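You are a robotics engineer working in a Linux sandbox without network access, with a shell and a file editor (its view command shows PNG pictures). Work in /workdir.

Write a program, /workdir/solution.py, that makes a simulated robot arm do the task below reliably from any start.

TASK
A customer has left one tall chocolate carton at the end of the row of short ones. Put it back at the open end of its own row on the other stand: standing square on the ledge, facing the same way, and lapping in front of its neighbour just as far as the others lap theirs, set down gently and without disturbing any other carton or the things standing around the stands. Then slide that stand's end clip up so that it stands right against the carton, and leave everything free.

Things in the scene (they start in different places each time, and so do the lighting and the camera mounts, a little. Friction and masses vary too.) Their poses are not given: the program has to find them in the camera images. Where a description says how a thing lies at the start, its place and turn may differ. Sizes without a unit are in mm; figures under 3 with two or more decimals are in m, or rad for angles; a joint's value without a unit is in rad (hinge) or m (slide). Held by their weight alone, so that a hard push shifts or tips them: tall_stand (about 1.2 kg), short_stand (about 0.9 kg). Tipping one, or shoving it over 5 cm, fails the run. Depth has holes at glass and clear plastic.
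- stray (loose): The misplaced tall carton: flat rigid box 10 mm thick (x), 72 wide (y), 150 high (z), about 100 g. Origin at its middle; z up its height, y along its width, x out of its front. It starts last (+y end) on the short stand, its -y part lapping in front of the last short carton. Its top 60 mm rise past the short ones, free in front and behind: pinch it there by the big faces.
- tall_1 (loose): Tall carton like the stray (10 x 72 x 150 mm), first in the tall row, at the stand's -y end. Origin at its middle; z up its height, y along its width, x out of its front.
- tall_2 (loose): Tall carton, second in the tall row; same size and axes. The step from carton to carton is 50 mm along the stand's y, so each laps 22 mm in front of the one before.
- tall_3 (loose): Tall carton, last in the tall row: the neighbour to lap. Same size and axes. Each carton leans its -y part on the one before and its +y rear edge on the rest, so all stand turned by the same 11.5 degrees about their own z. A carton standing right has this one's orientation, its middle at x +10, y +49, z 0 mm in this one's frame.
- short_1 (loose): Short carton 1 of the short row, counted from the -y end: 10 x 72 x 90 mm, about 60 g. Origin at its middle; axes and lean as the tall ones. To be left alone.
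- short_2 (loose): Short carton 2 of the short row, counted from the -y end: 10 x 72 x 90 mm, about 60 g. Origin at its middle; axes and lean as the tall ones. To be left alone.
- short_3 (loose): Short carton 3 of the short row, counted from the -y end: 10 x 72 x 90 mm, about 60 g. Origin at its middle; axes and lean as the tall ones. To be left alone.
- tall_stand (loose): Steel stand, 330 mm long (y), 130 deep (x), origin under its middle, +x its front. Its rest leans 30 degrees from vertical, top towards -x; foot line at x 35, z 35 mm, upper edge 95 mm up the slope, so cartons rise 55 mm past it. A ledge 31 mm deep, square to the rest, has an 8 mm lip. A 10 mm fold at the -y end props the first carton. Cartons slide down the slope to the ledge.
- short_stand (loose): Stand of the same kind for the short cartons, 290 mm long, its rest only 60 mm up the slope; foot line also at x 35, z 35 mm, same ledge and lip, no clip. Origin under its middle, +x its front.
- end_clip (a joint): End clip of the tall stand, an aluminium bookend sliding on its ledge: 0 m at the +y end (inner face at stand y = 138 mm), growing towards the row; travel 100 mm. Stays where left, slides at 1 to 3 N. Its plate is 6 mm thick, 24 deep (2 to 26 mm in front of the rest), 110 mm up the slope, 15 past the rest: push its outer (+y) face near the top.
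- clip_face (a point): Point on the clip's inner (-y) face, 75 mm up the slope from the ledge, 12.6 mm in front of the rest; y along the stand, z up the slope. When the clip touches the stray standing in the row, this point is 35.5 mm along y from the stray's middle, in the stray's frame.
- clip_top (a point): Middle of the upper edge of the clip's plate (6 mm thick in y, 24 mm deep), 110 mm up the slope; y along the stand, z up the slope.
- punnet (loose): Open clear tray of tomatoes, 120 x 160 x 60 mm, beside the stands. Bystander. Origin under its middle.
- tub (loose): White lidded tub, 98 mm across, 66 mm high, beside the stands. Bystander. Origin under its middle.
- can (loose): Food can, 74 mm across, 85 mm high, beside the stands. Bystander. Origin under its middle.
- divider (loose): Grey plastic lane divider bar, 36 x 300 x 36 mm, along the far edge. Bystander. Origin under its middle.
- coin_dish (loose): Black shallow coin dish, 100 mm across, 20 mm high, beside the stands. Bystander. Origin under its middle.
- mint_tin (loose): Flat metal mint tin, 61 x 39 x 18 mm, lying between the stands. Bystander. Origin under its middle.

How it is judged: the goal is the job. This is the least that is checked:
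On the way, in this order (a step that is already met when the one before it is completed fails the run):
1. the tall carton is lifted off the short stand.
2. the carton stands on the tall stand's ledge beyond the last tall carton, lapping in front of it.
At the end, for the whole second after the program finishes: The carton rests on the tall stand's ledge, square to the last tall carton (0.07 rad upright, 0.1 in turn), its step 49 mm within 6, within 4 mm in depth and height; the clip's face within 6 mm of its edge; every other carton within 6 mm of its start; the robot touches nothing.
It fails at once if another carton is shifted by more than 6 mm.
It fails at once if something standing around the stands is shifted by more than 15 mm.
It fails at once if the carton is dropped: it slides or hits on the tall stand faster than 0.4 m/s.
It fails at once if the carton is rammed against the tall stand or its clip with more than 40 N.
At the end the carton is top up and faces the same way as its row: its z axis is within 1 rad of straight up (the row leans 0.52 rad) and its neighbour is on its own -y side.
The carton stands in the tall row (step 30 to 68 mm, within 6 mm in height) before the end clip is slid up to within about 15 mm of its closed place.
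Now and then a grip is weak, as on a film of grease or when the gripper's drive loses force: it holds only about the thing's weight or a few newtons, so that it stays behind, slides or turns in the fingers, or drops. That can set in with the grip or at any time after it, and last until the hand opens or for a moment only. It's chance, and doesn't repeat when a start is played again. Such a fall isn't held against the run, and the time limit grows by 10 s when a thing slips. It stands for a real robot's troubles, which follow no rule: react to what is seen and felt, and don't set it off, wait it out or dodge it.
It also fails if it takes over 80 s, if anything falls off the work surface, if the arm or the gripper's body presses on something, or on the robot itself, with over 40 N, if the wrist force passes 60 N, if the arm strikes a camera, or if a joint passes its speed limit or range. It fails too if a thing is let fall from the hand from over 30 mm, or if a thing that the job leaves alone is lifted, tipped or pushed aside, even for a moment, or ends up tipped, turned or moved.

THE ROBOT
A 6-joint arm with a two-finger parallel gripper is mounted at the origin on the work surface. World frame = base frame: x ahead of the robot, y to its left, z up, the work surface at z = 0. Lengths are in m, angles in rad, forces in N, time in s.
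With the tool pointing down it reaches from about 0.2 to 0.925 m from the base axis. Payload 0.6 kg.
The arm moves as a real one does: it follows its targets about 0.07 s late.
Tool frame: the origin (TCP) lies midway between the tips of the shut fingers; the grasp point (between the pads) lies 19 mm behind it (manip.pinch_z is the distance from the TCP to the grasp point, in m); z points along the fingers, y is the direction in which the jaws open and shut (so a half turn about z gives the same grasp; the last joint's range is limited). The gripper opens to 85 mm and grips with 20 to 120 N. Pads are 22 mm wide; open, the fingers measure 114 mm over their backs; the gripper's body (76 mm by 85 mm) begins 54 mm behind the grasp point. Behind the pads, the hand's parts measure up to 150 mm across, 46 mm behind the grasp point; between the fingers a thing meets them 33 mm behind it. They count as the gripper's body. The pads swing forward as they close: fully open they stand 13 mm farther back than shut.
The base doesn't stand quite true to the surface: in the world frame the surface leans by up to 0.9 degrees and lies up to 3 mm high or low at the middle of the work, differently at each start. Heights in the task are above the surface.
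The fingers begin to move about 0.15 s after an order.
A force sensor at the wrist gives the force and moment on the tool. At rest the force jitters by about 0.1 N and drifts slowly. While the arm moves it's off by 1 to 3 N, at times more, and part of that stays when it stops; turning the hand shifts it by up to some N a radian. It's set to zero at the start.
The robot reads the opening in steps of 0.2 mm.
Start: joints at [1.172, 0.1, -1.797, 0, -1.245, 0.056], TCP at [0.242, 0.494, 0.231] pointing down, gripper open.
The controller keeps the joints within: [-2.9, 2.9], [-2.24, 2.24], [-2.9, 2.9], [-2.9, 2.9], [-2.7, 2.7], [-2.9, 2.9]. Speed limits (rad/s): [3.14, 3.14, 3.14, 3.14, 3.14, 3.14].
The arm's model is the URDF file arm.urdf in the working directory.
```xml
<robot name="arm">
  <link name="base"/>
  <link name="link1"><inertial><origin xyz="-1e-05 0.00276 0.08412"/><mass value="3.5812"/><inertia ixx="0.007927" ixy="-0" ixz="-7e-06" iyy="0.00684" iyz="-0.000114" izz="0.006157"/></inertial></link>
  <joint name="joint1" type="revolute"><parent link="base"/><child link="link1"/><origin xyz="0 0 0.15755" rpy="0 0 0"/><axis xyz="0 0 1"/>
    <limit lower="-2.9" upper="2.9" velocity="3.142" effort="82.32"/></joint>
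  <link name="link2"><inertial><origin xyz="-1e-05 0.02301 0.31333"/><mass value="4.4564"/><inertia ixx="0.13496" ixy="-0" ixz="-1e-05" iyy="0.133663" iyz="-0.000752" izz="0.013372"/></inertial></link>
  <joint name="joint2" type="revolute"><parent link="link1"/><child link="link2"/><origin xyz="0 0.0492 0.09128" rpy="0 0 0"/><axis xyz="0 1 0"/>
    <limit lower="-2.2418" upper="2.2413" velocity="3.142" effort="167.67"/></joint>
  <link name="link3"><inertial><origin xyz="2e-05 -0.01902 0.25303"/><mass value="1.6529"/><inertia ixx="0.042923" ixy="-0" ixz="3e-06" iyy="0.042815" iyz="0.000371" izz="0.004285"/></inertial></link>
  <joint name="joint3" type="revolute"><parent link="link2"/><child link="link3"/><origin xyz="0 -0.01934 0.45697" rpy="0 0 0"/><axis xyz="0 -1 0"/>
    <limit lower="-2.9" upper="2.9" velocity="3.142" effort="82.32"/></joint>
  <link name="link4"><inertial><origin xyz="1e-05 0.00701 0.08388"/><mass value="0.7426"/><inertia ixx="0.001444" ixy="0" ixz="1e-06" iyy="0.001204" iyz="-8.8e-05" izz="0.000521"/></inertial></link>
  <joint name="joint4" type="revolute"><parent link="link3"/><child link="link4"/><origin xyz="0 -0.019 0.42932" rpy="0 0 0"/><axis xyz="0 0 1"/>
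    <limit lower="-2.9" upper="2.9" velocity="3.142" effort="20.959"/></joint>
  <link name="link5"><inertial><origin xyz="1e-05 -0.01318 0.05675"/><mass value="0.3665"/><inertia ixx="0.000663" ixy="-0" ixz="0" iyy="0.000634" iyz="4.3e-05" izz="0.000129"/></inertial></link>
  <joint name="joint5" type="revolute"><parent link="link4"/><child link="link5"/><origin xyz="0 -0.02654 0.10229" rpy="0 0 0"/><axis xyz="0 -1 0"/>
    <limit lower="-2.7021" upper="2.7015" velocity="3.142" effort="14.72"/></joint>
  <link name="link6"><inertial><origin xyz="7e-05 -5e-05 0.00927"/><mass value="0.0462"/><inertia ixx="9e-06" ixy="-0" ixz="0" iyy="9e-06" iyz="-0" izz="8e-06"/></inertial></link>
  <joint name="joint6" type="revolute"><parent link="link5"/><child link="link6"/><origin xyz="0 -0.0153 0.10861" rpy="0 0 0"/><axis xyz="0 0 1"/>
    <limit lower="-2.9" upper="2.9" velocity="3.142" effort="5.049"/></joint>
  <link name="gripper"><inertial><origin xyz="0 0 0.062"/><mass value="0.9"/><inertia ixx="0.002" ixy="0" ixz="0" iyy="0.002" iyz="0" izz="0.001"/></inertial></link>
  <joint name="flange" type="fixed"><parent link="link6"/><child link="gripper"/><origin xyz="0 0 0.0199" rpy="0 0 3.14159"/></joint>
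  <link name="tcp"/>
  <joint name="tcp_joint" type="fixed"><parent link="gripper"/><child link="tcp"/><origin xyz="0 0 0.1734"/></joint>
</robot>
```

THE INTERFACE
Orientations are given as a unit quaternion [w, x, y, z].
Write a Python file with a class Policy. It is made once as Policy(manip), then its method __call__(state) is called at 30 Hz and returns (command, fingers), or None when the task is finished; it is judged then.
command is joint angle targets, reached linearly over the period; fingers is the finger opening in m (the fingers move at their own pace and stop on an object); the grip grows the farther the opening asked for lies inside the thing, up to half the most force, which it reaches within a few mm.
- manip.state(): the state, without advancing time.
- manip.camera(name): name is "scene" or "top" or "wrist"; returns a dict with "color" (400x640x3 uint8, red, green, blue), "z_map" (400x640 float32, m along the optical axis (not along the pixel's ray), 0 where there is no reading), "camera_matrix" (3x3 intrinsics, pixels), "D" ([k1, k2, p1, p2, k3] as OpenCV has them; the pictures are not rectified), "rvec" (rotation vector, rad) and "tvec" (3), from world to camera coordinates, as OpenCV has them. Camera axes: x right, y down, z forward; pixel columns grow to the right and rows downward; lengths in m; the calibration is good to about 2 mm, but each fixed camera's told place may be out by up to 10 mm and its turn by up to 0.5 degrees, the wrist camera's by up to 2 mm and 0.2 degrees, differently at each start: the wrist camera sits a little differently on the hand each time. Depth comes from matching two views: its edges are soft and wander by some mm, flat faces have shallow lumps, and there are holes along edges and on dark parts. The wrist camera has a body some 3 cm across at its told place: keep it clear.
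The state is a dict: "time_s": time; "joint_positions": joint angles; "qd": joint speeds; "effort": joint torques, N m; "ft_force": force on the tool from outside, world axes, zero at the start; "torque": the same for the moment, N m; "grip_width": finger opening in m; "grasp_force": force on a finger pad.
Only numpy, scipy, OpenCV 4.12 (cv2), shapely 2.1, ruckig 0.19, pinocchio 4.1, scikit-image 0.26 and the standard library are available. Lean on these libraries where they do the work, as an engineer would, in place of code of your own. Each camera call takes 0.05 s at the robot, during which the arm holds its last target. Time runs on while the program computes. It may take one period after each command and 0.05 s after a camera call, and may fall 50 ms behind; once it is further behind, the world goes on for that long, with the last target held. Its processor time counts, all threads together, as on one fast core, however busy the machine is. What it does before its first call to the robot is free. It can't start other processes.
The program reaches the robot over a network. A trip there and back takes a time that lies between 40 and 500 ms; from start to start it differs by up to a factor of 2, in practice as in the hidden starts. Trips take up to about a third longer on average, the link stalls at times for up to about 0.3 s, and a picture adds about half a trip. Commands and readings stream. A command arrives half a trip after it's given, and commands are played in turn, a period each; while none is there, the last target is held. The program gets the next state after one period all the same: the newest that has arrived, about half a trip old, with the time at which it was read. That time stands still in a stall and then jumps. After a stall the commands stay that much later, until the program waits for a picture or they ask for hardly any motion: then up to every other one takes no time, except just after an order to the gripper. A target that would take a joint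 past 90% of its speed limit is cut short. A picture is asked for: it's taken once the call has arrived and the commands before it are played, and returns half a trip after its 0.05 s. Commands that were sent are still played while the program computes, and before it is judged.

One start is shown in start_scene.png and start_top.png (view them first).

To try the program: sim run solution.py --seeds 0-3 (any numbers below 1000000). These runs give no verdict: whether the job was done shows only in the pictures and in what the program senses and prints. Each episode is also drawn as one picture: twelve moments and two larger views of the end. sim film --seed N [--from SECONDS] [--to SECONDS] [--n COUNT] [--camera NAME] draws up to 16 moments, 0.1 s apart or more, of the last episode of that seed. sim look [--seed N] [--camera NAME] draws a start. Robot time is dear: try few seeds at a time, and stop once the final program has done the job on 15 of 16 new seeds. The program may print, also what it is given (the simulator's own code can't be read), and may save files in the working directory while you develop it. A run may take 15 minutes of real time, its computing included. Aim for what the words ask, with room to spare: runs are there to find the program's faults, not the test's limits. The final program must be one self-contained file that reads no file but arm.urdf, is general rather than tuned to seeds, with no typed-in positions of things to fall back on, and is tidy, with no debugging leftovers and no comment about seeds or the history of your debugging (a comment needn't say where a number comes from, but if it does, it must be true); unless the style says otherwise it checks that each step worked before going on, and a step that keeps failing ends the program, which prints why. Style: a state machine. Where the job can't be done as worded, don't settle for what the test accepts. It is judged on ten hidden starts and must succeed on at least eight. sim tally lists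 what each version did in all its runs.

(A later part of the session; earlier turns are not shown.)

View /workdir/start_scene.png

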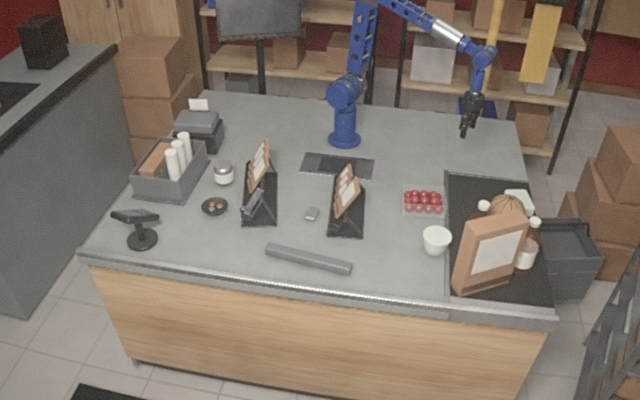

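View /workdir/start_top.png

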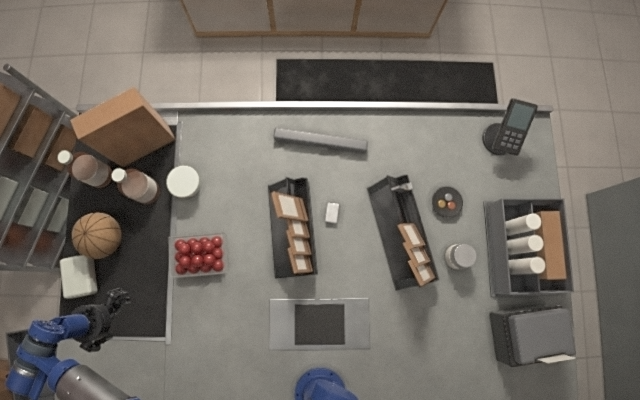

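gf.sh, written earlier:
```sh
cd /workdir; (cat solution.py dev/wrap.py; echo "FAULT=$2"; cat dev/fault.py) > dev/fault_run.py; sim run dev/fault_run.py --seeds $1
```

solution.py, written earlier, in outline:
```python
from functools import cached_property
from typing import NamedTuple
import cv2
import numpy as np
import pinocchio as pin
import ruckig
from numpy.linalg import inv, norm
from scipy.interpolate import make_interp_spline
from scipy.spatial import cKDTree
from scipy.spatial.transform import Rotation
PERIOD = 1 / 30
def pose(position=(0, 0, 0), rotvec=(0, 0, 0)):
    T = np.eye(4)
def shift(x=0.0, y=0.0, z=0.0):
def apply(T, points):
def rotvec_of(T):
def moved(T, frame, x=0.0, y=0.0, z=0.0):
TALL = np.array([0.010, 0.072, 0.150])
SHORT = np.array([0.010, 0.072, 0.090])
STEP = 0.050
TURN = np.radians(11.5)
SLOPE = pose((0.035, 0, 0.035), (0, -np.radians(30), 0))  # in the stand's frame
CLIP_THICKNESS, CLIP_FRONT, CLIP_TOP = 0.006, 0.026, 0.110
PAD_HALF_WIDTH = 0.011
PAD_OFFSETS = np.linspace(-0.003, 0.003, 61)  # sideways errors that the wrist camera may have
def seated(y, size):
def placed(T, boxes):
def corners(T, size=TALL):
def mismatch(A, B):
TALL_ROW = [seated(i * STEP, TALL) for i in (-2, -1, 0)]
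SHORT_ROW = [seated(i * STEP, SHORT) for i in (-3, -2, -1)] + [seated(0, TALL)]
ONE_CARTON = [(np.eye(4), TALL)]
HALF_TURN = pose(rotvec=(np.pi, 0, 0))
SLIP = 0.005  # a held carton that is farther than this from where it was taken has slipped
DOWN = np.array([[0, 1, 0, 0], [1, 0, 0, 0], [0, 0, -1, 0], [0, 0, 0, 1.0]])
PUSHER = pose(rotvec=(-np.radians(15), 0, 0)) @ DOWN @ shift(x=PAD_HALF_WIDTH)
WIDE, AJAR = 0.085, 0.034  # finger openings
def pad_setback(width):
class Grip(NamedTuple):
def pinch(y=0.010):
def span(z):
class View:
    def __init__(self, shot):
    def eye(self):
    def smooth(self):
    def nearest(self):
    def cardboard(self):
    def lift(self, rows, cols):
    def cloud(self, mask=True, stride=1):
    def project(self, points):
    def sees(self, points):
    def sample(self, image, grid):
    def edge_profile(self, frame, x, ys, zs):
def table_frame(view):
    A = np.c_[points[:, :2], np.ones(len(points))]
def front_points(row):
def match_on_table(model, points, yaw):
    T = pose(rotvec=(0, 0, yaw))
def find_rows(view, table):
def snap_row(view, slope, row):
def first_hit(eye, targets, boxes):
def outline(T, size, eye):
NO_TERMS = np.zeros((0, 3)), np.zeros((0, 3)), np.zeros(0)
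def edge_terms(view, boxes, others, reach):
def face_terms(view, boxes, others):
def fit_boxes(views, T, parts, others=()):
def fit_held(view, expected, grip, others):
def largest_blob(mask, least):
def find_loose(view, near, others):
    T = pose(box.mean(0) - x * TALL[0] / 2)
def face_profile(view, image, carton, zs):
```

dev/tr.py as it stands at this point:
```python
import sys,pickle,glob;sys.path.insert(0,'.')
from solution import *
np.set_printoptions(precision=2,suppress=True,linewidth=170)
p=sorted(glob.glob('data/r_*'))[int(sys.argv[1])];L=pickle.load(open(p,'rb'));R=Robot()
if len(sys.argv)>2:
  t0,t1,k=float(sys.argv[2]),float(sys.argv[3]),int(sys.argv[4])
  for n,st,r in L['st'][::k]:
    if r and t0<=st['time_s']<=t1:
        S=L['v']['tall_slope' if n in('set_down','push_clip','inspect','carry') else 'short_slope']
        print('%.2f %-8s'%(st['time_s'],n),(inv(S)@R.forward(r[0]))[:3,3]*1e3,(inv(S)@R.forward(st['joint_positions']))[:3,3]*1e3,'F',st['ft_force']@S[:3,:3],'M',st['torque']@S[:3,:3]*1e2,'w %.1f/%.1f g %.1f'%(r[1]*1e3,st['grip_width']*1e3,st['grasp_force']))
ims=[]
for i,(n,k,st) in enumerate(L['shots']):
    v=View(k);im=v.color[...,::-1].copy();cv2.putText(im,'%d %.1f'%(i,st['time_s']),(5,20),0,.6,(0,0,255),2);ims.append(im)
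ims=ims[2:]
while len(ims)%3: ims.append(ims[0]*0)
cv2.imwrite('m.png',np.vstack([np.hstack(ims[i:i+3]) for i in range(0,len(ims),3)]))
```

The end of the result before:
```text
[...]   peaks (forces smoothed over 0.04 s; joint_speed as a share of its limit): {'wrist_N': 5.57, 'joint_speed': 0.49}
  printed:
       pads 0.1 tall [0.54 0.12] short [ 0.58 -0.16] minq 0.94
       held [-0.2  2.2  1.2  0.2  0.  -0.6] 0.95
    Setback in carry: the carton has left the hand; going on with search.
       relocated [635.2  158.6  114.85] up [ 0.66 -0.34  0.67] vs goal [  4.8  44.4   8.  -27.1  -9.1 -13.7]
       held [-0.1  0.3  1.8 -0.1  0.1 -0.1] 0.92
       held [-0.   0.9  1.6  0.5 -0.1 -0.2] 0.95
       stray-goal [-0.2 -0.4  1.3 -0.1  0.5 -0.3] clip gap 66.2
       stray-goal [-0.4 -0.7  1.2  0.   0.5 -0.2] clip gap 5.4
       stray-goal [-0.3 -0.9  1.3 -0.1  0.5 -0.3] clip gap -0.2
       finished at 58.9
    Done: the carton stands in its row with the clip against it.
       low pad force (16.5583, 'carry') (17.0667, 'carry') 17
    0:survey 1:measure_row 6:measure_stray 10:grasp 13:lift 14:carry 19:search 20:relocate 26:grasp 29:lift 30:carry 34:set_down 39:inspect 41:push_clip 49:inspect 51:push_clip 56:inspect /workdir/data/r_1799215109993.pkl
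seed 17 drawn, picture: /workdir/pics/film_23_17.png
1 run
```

```bash
cd /workdir; cat > dev/dist.py <<'E'
# independent check: label positions on each carton, before and after, from the same viewpoints
import sys,pickle,glob;sys.path.insert(0,'.')
from solution import *
np.set_printoptions(precision=1,suppress=True,linewidth=170)
def label(v,T,size):
    ys=np.arange(-.040,-.018,.0001);top=size[2]/2
    g=v.edge_profile(T,.005,ys,np.linspace(top-.05,top-.025,15)).sum(1);k=(ys>-.033)
    Tz=T@pose(rotvec=(np.pi/2,0,0));zs=np.arange(top-.024,top-.003,.0001)
    h=v.edge_profile(Tz,.005,zs,np.linspace(-.005,.02,15))[:,2]
    g=v.edge_profile(T,.005,ys,np.linspace(top-.05,top-.025,15))[:,2]
    return np.array([ys[k][g[k].argmax()],zs[h.argmin()]])*1e3
for p in sorted(glob.glob('data/r_*'))[-int(sys.argv[1]):]:
    L=pickle.load(open(p,'rb'));V=L['v']
    if L['st'][-2][0]!='epi': print(p[-8:],'-');continue
    S=[View(L['shots'][i][1]) for i in (2,-2,4,-1)]
    t=placed(V['tall_slope'],TALL_ROW+[seated(STEP,TALL)]);s=placed(V['short_slope'],SHORT_ROW)
    print(p[-8:],'tall_3 moved',label(S[1],*t[2])-label(S[0],*t[2]),'short_3',label(S[3],*s[2])-label(S[2],*s[2]),'short_2',label(S[3],*s[1])-label(S[2],*s[1]),'stray-vs-tall3 (y,z)',label(S[1],*t[3])-label(S[1],*t[2]))
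E
python3 dev/dist.py 1; python3 dev/tr.py -1
```

View /workdir/m.png

```text
9993.pkl tall_3 moved [-0.4 -0.6] short_3 [ 0.2 -0.1] short_2 [-0.2  0.1] stray-vs-tall3 (y,z) [0.6 0.1]
```

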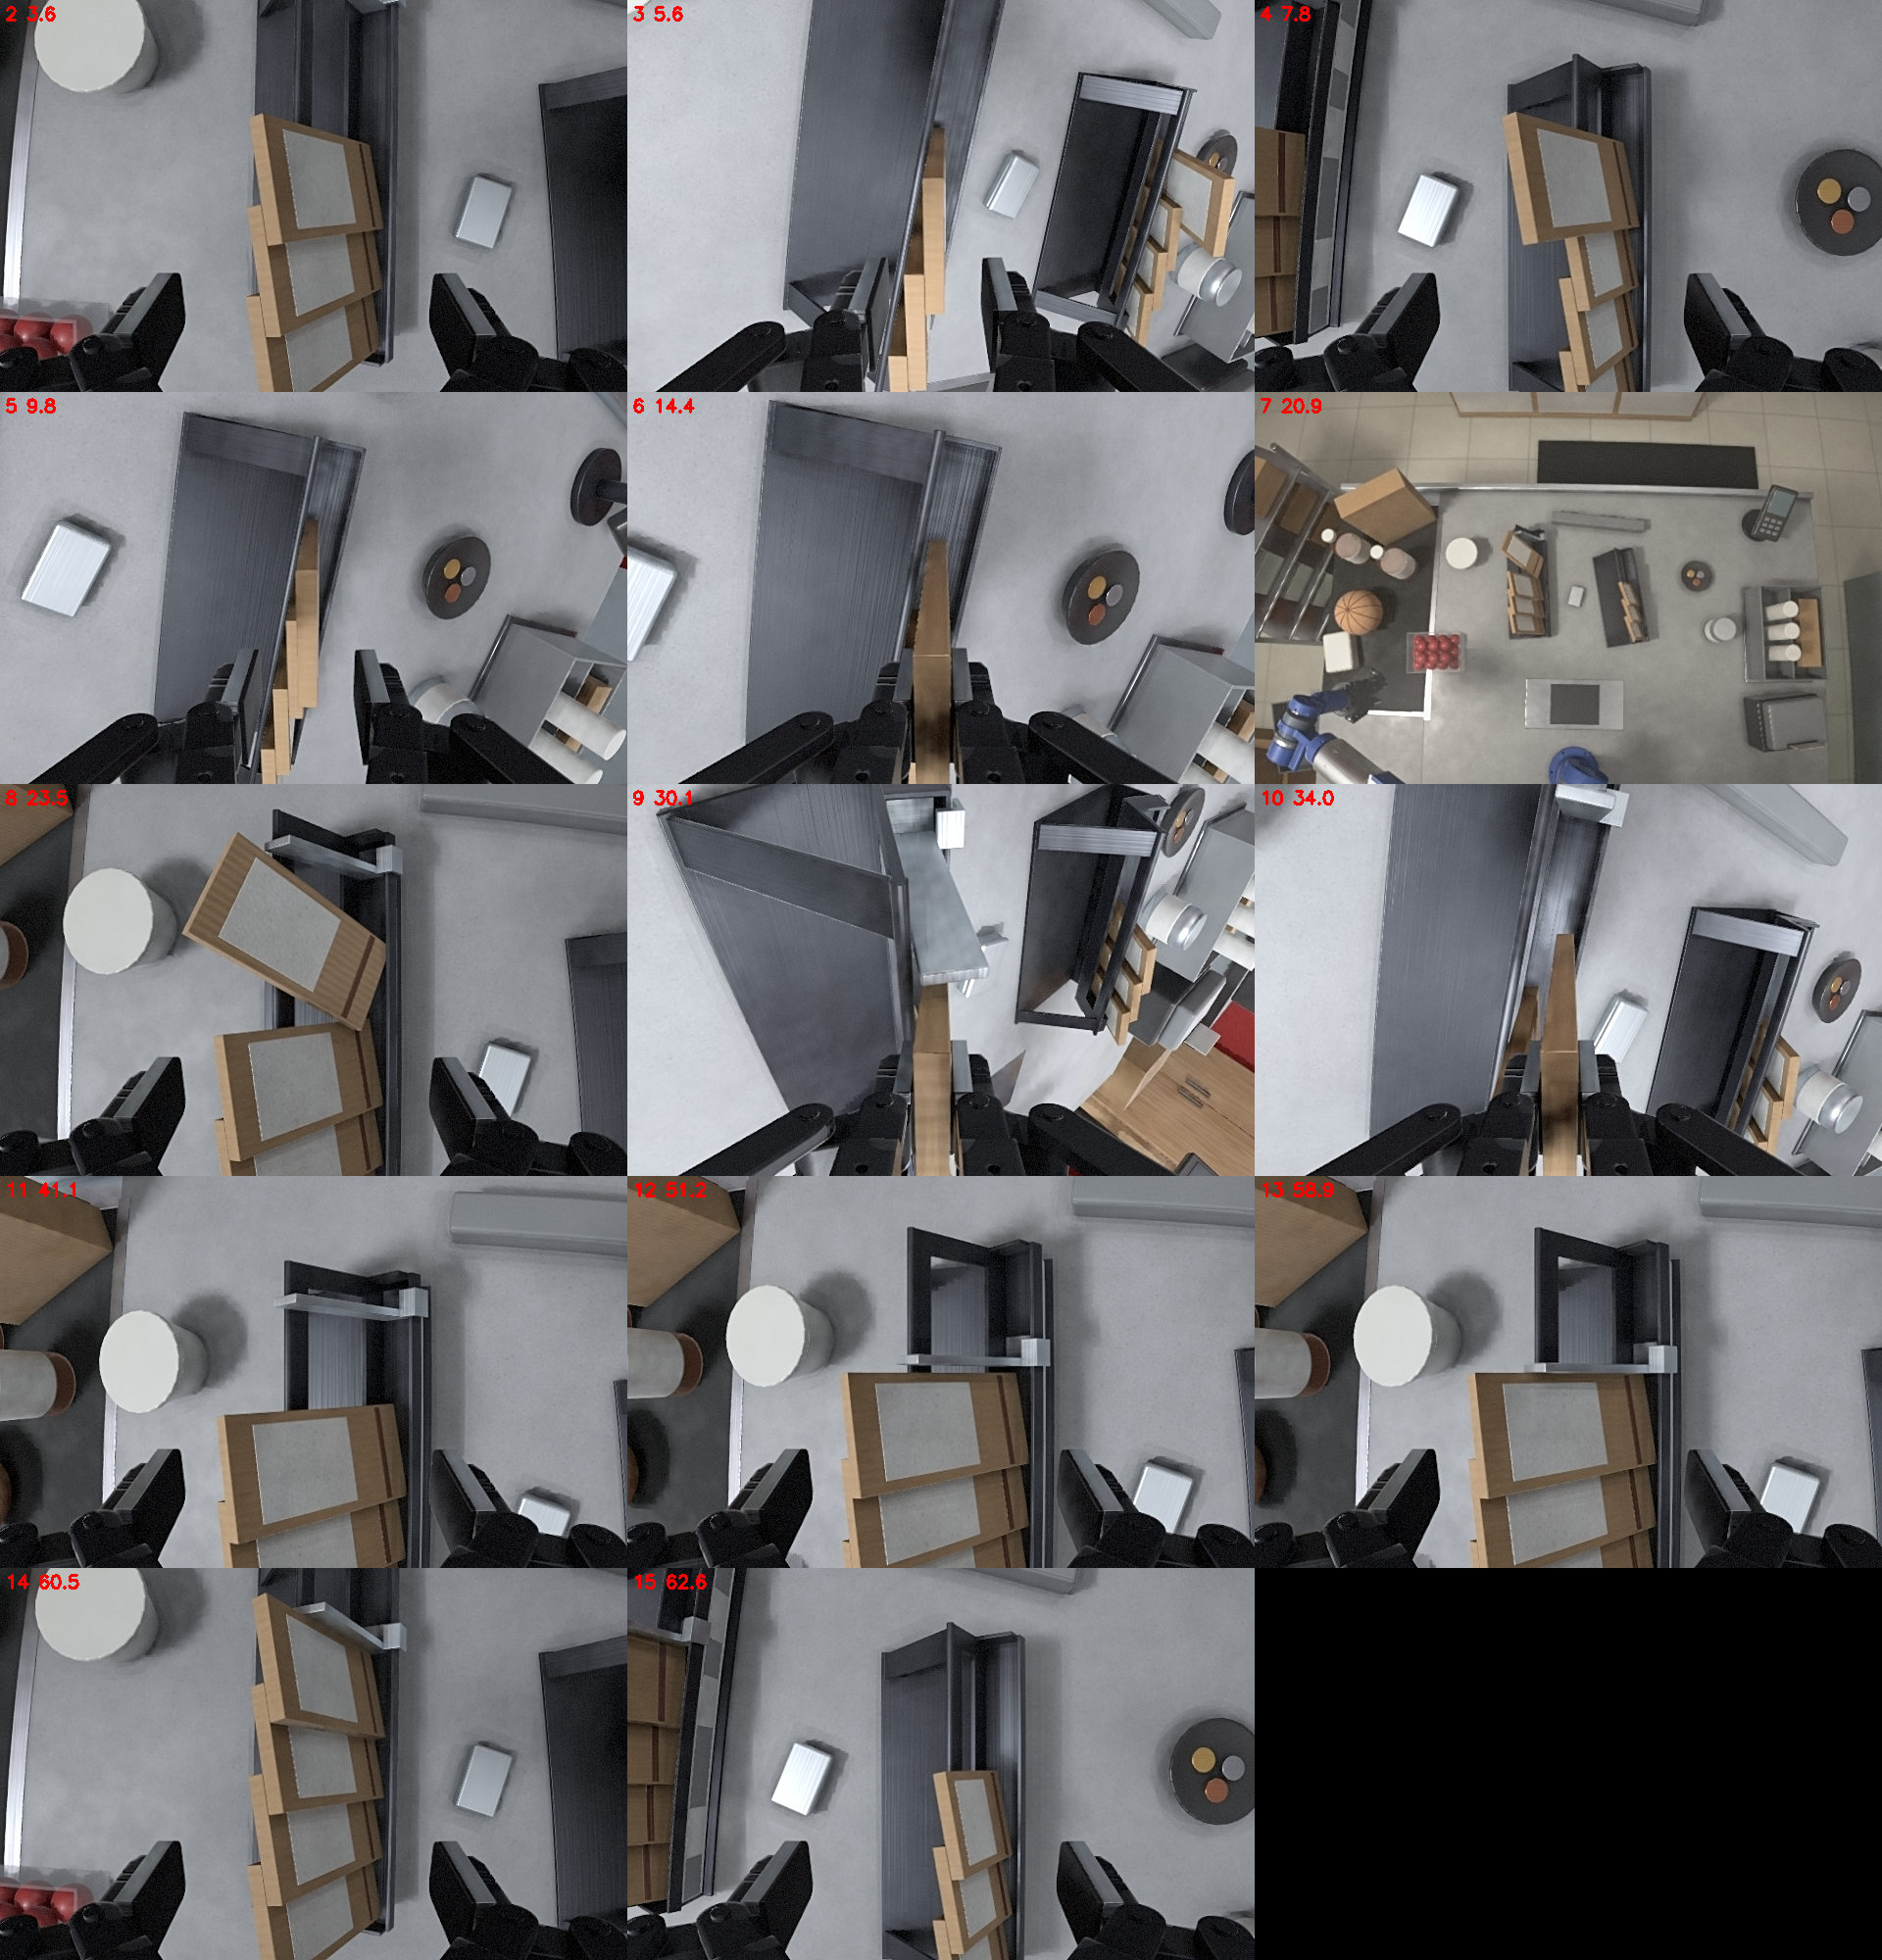

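```bash
cd /workdir; sh dev/gf.sh 16 "('carry',38,52,0.014)"; python3 dev/dist.py 1; python3 dev/tr.py -1
```

View /workdir/m.png

```text
seed 16: ran (34.77 s, 0.72 s of it while the program computed)
  peaks (forces smoothed over 0.04 s; joint_speed as a share of its limit): {'wrist_N': 3.83, 'joint_speed': 0.55}
  printed:
       pads 0.2 tall [ 0.39 -0.24] short [0.47 0.24] minq 0.68
       held [  0.2   2.6 -14.7  -0.1  -0.1   0.1] 0.97
    Setback in lift: the carton slips in the fingers; going on with relocate.
       relocated [467.65 270.92 108.6 ] up [ 0.49 -0.11  0.86] vs goal [-395.7  130.7  237.7    5.9   -1.4   10.8]
       held [-0.2  1.2  1.5  0.2 -0.1 -0.6] 0.96
    Setback in carry: the carton has left the hand; going on with search.
    Giving up in relocate: the carton lies on its face, and the hand can't turn it over.
       low pad force (13.5167, 'lift') (27.0083, 'carry') 57
    0:survey 1:measure_row 6:measure_stray 10:grasp 13:lift 17:relocate 21:grasp 23:lift 25:carry 28:search 30:relocate /workdir/data/r_1799215213925.pkl
seed 16 drawn, picture: /workdir/pics/film_24_16.png
1 run
3925.pkl -
```

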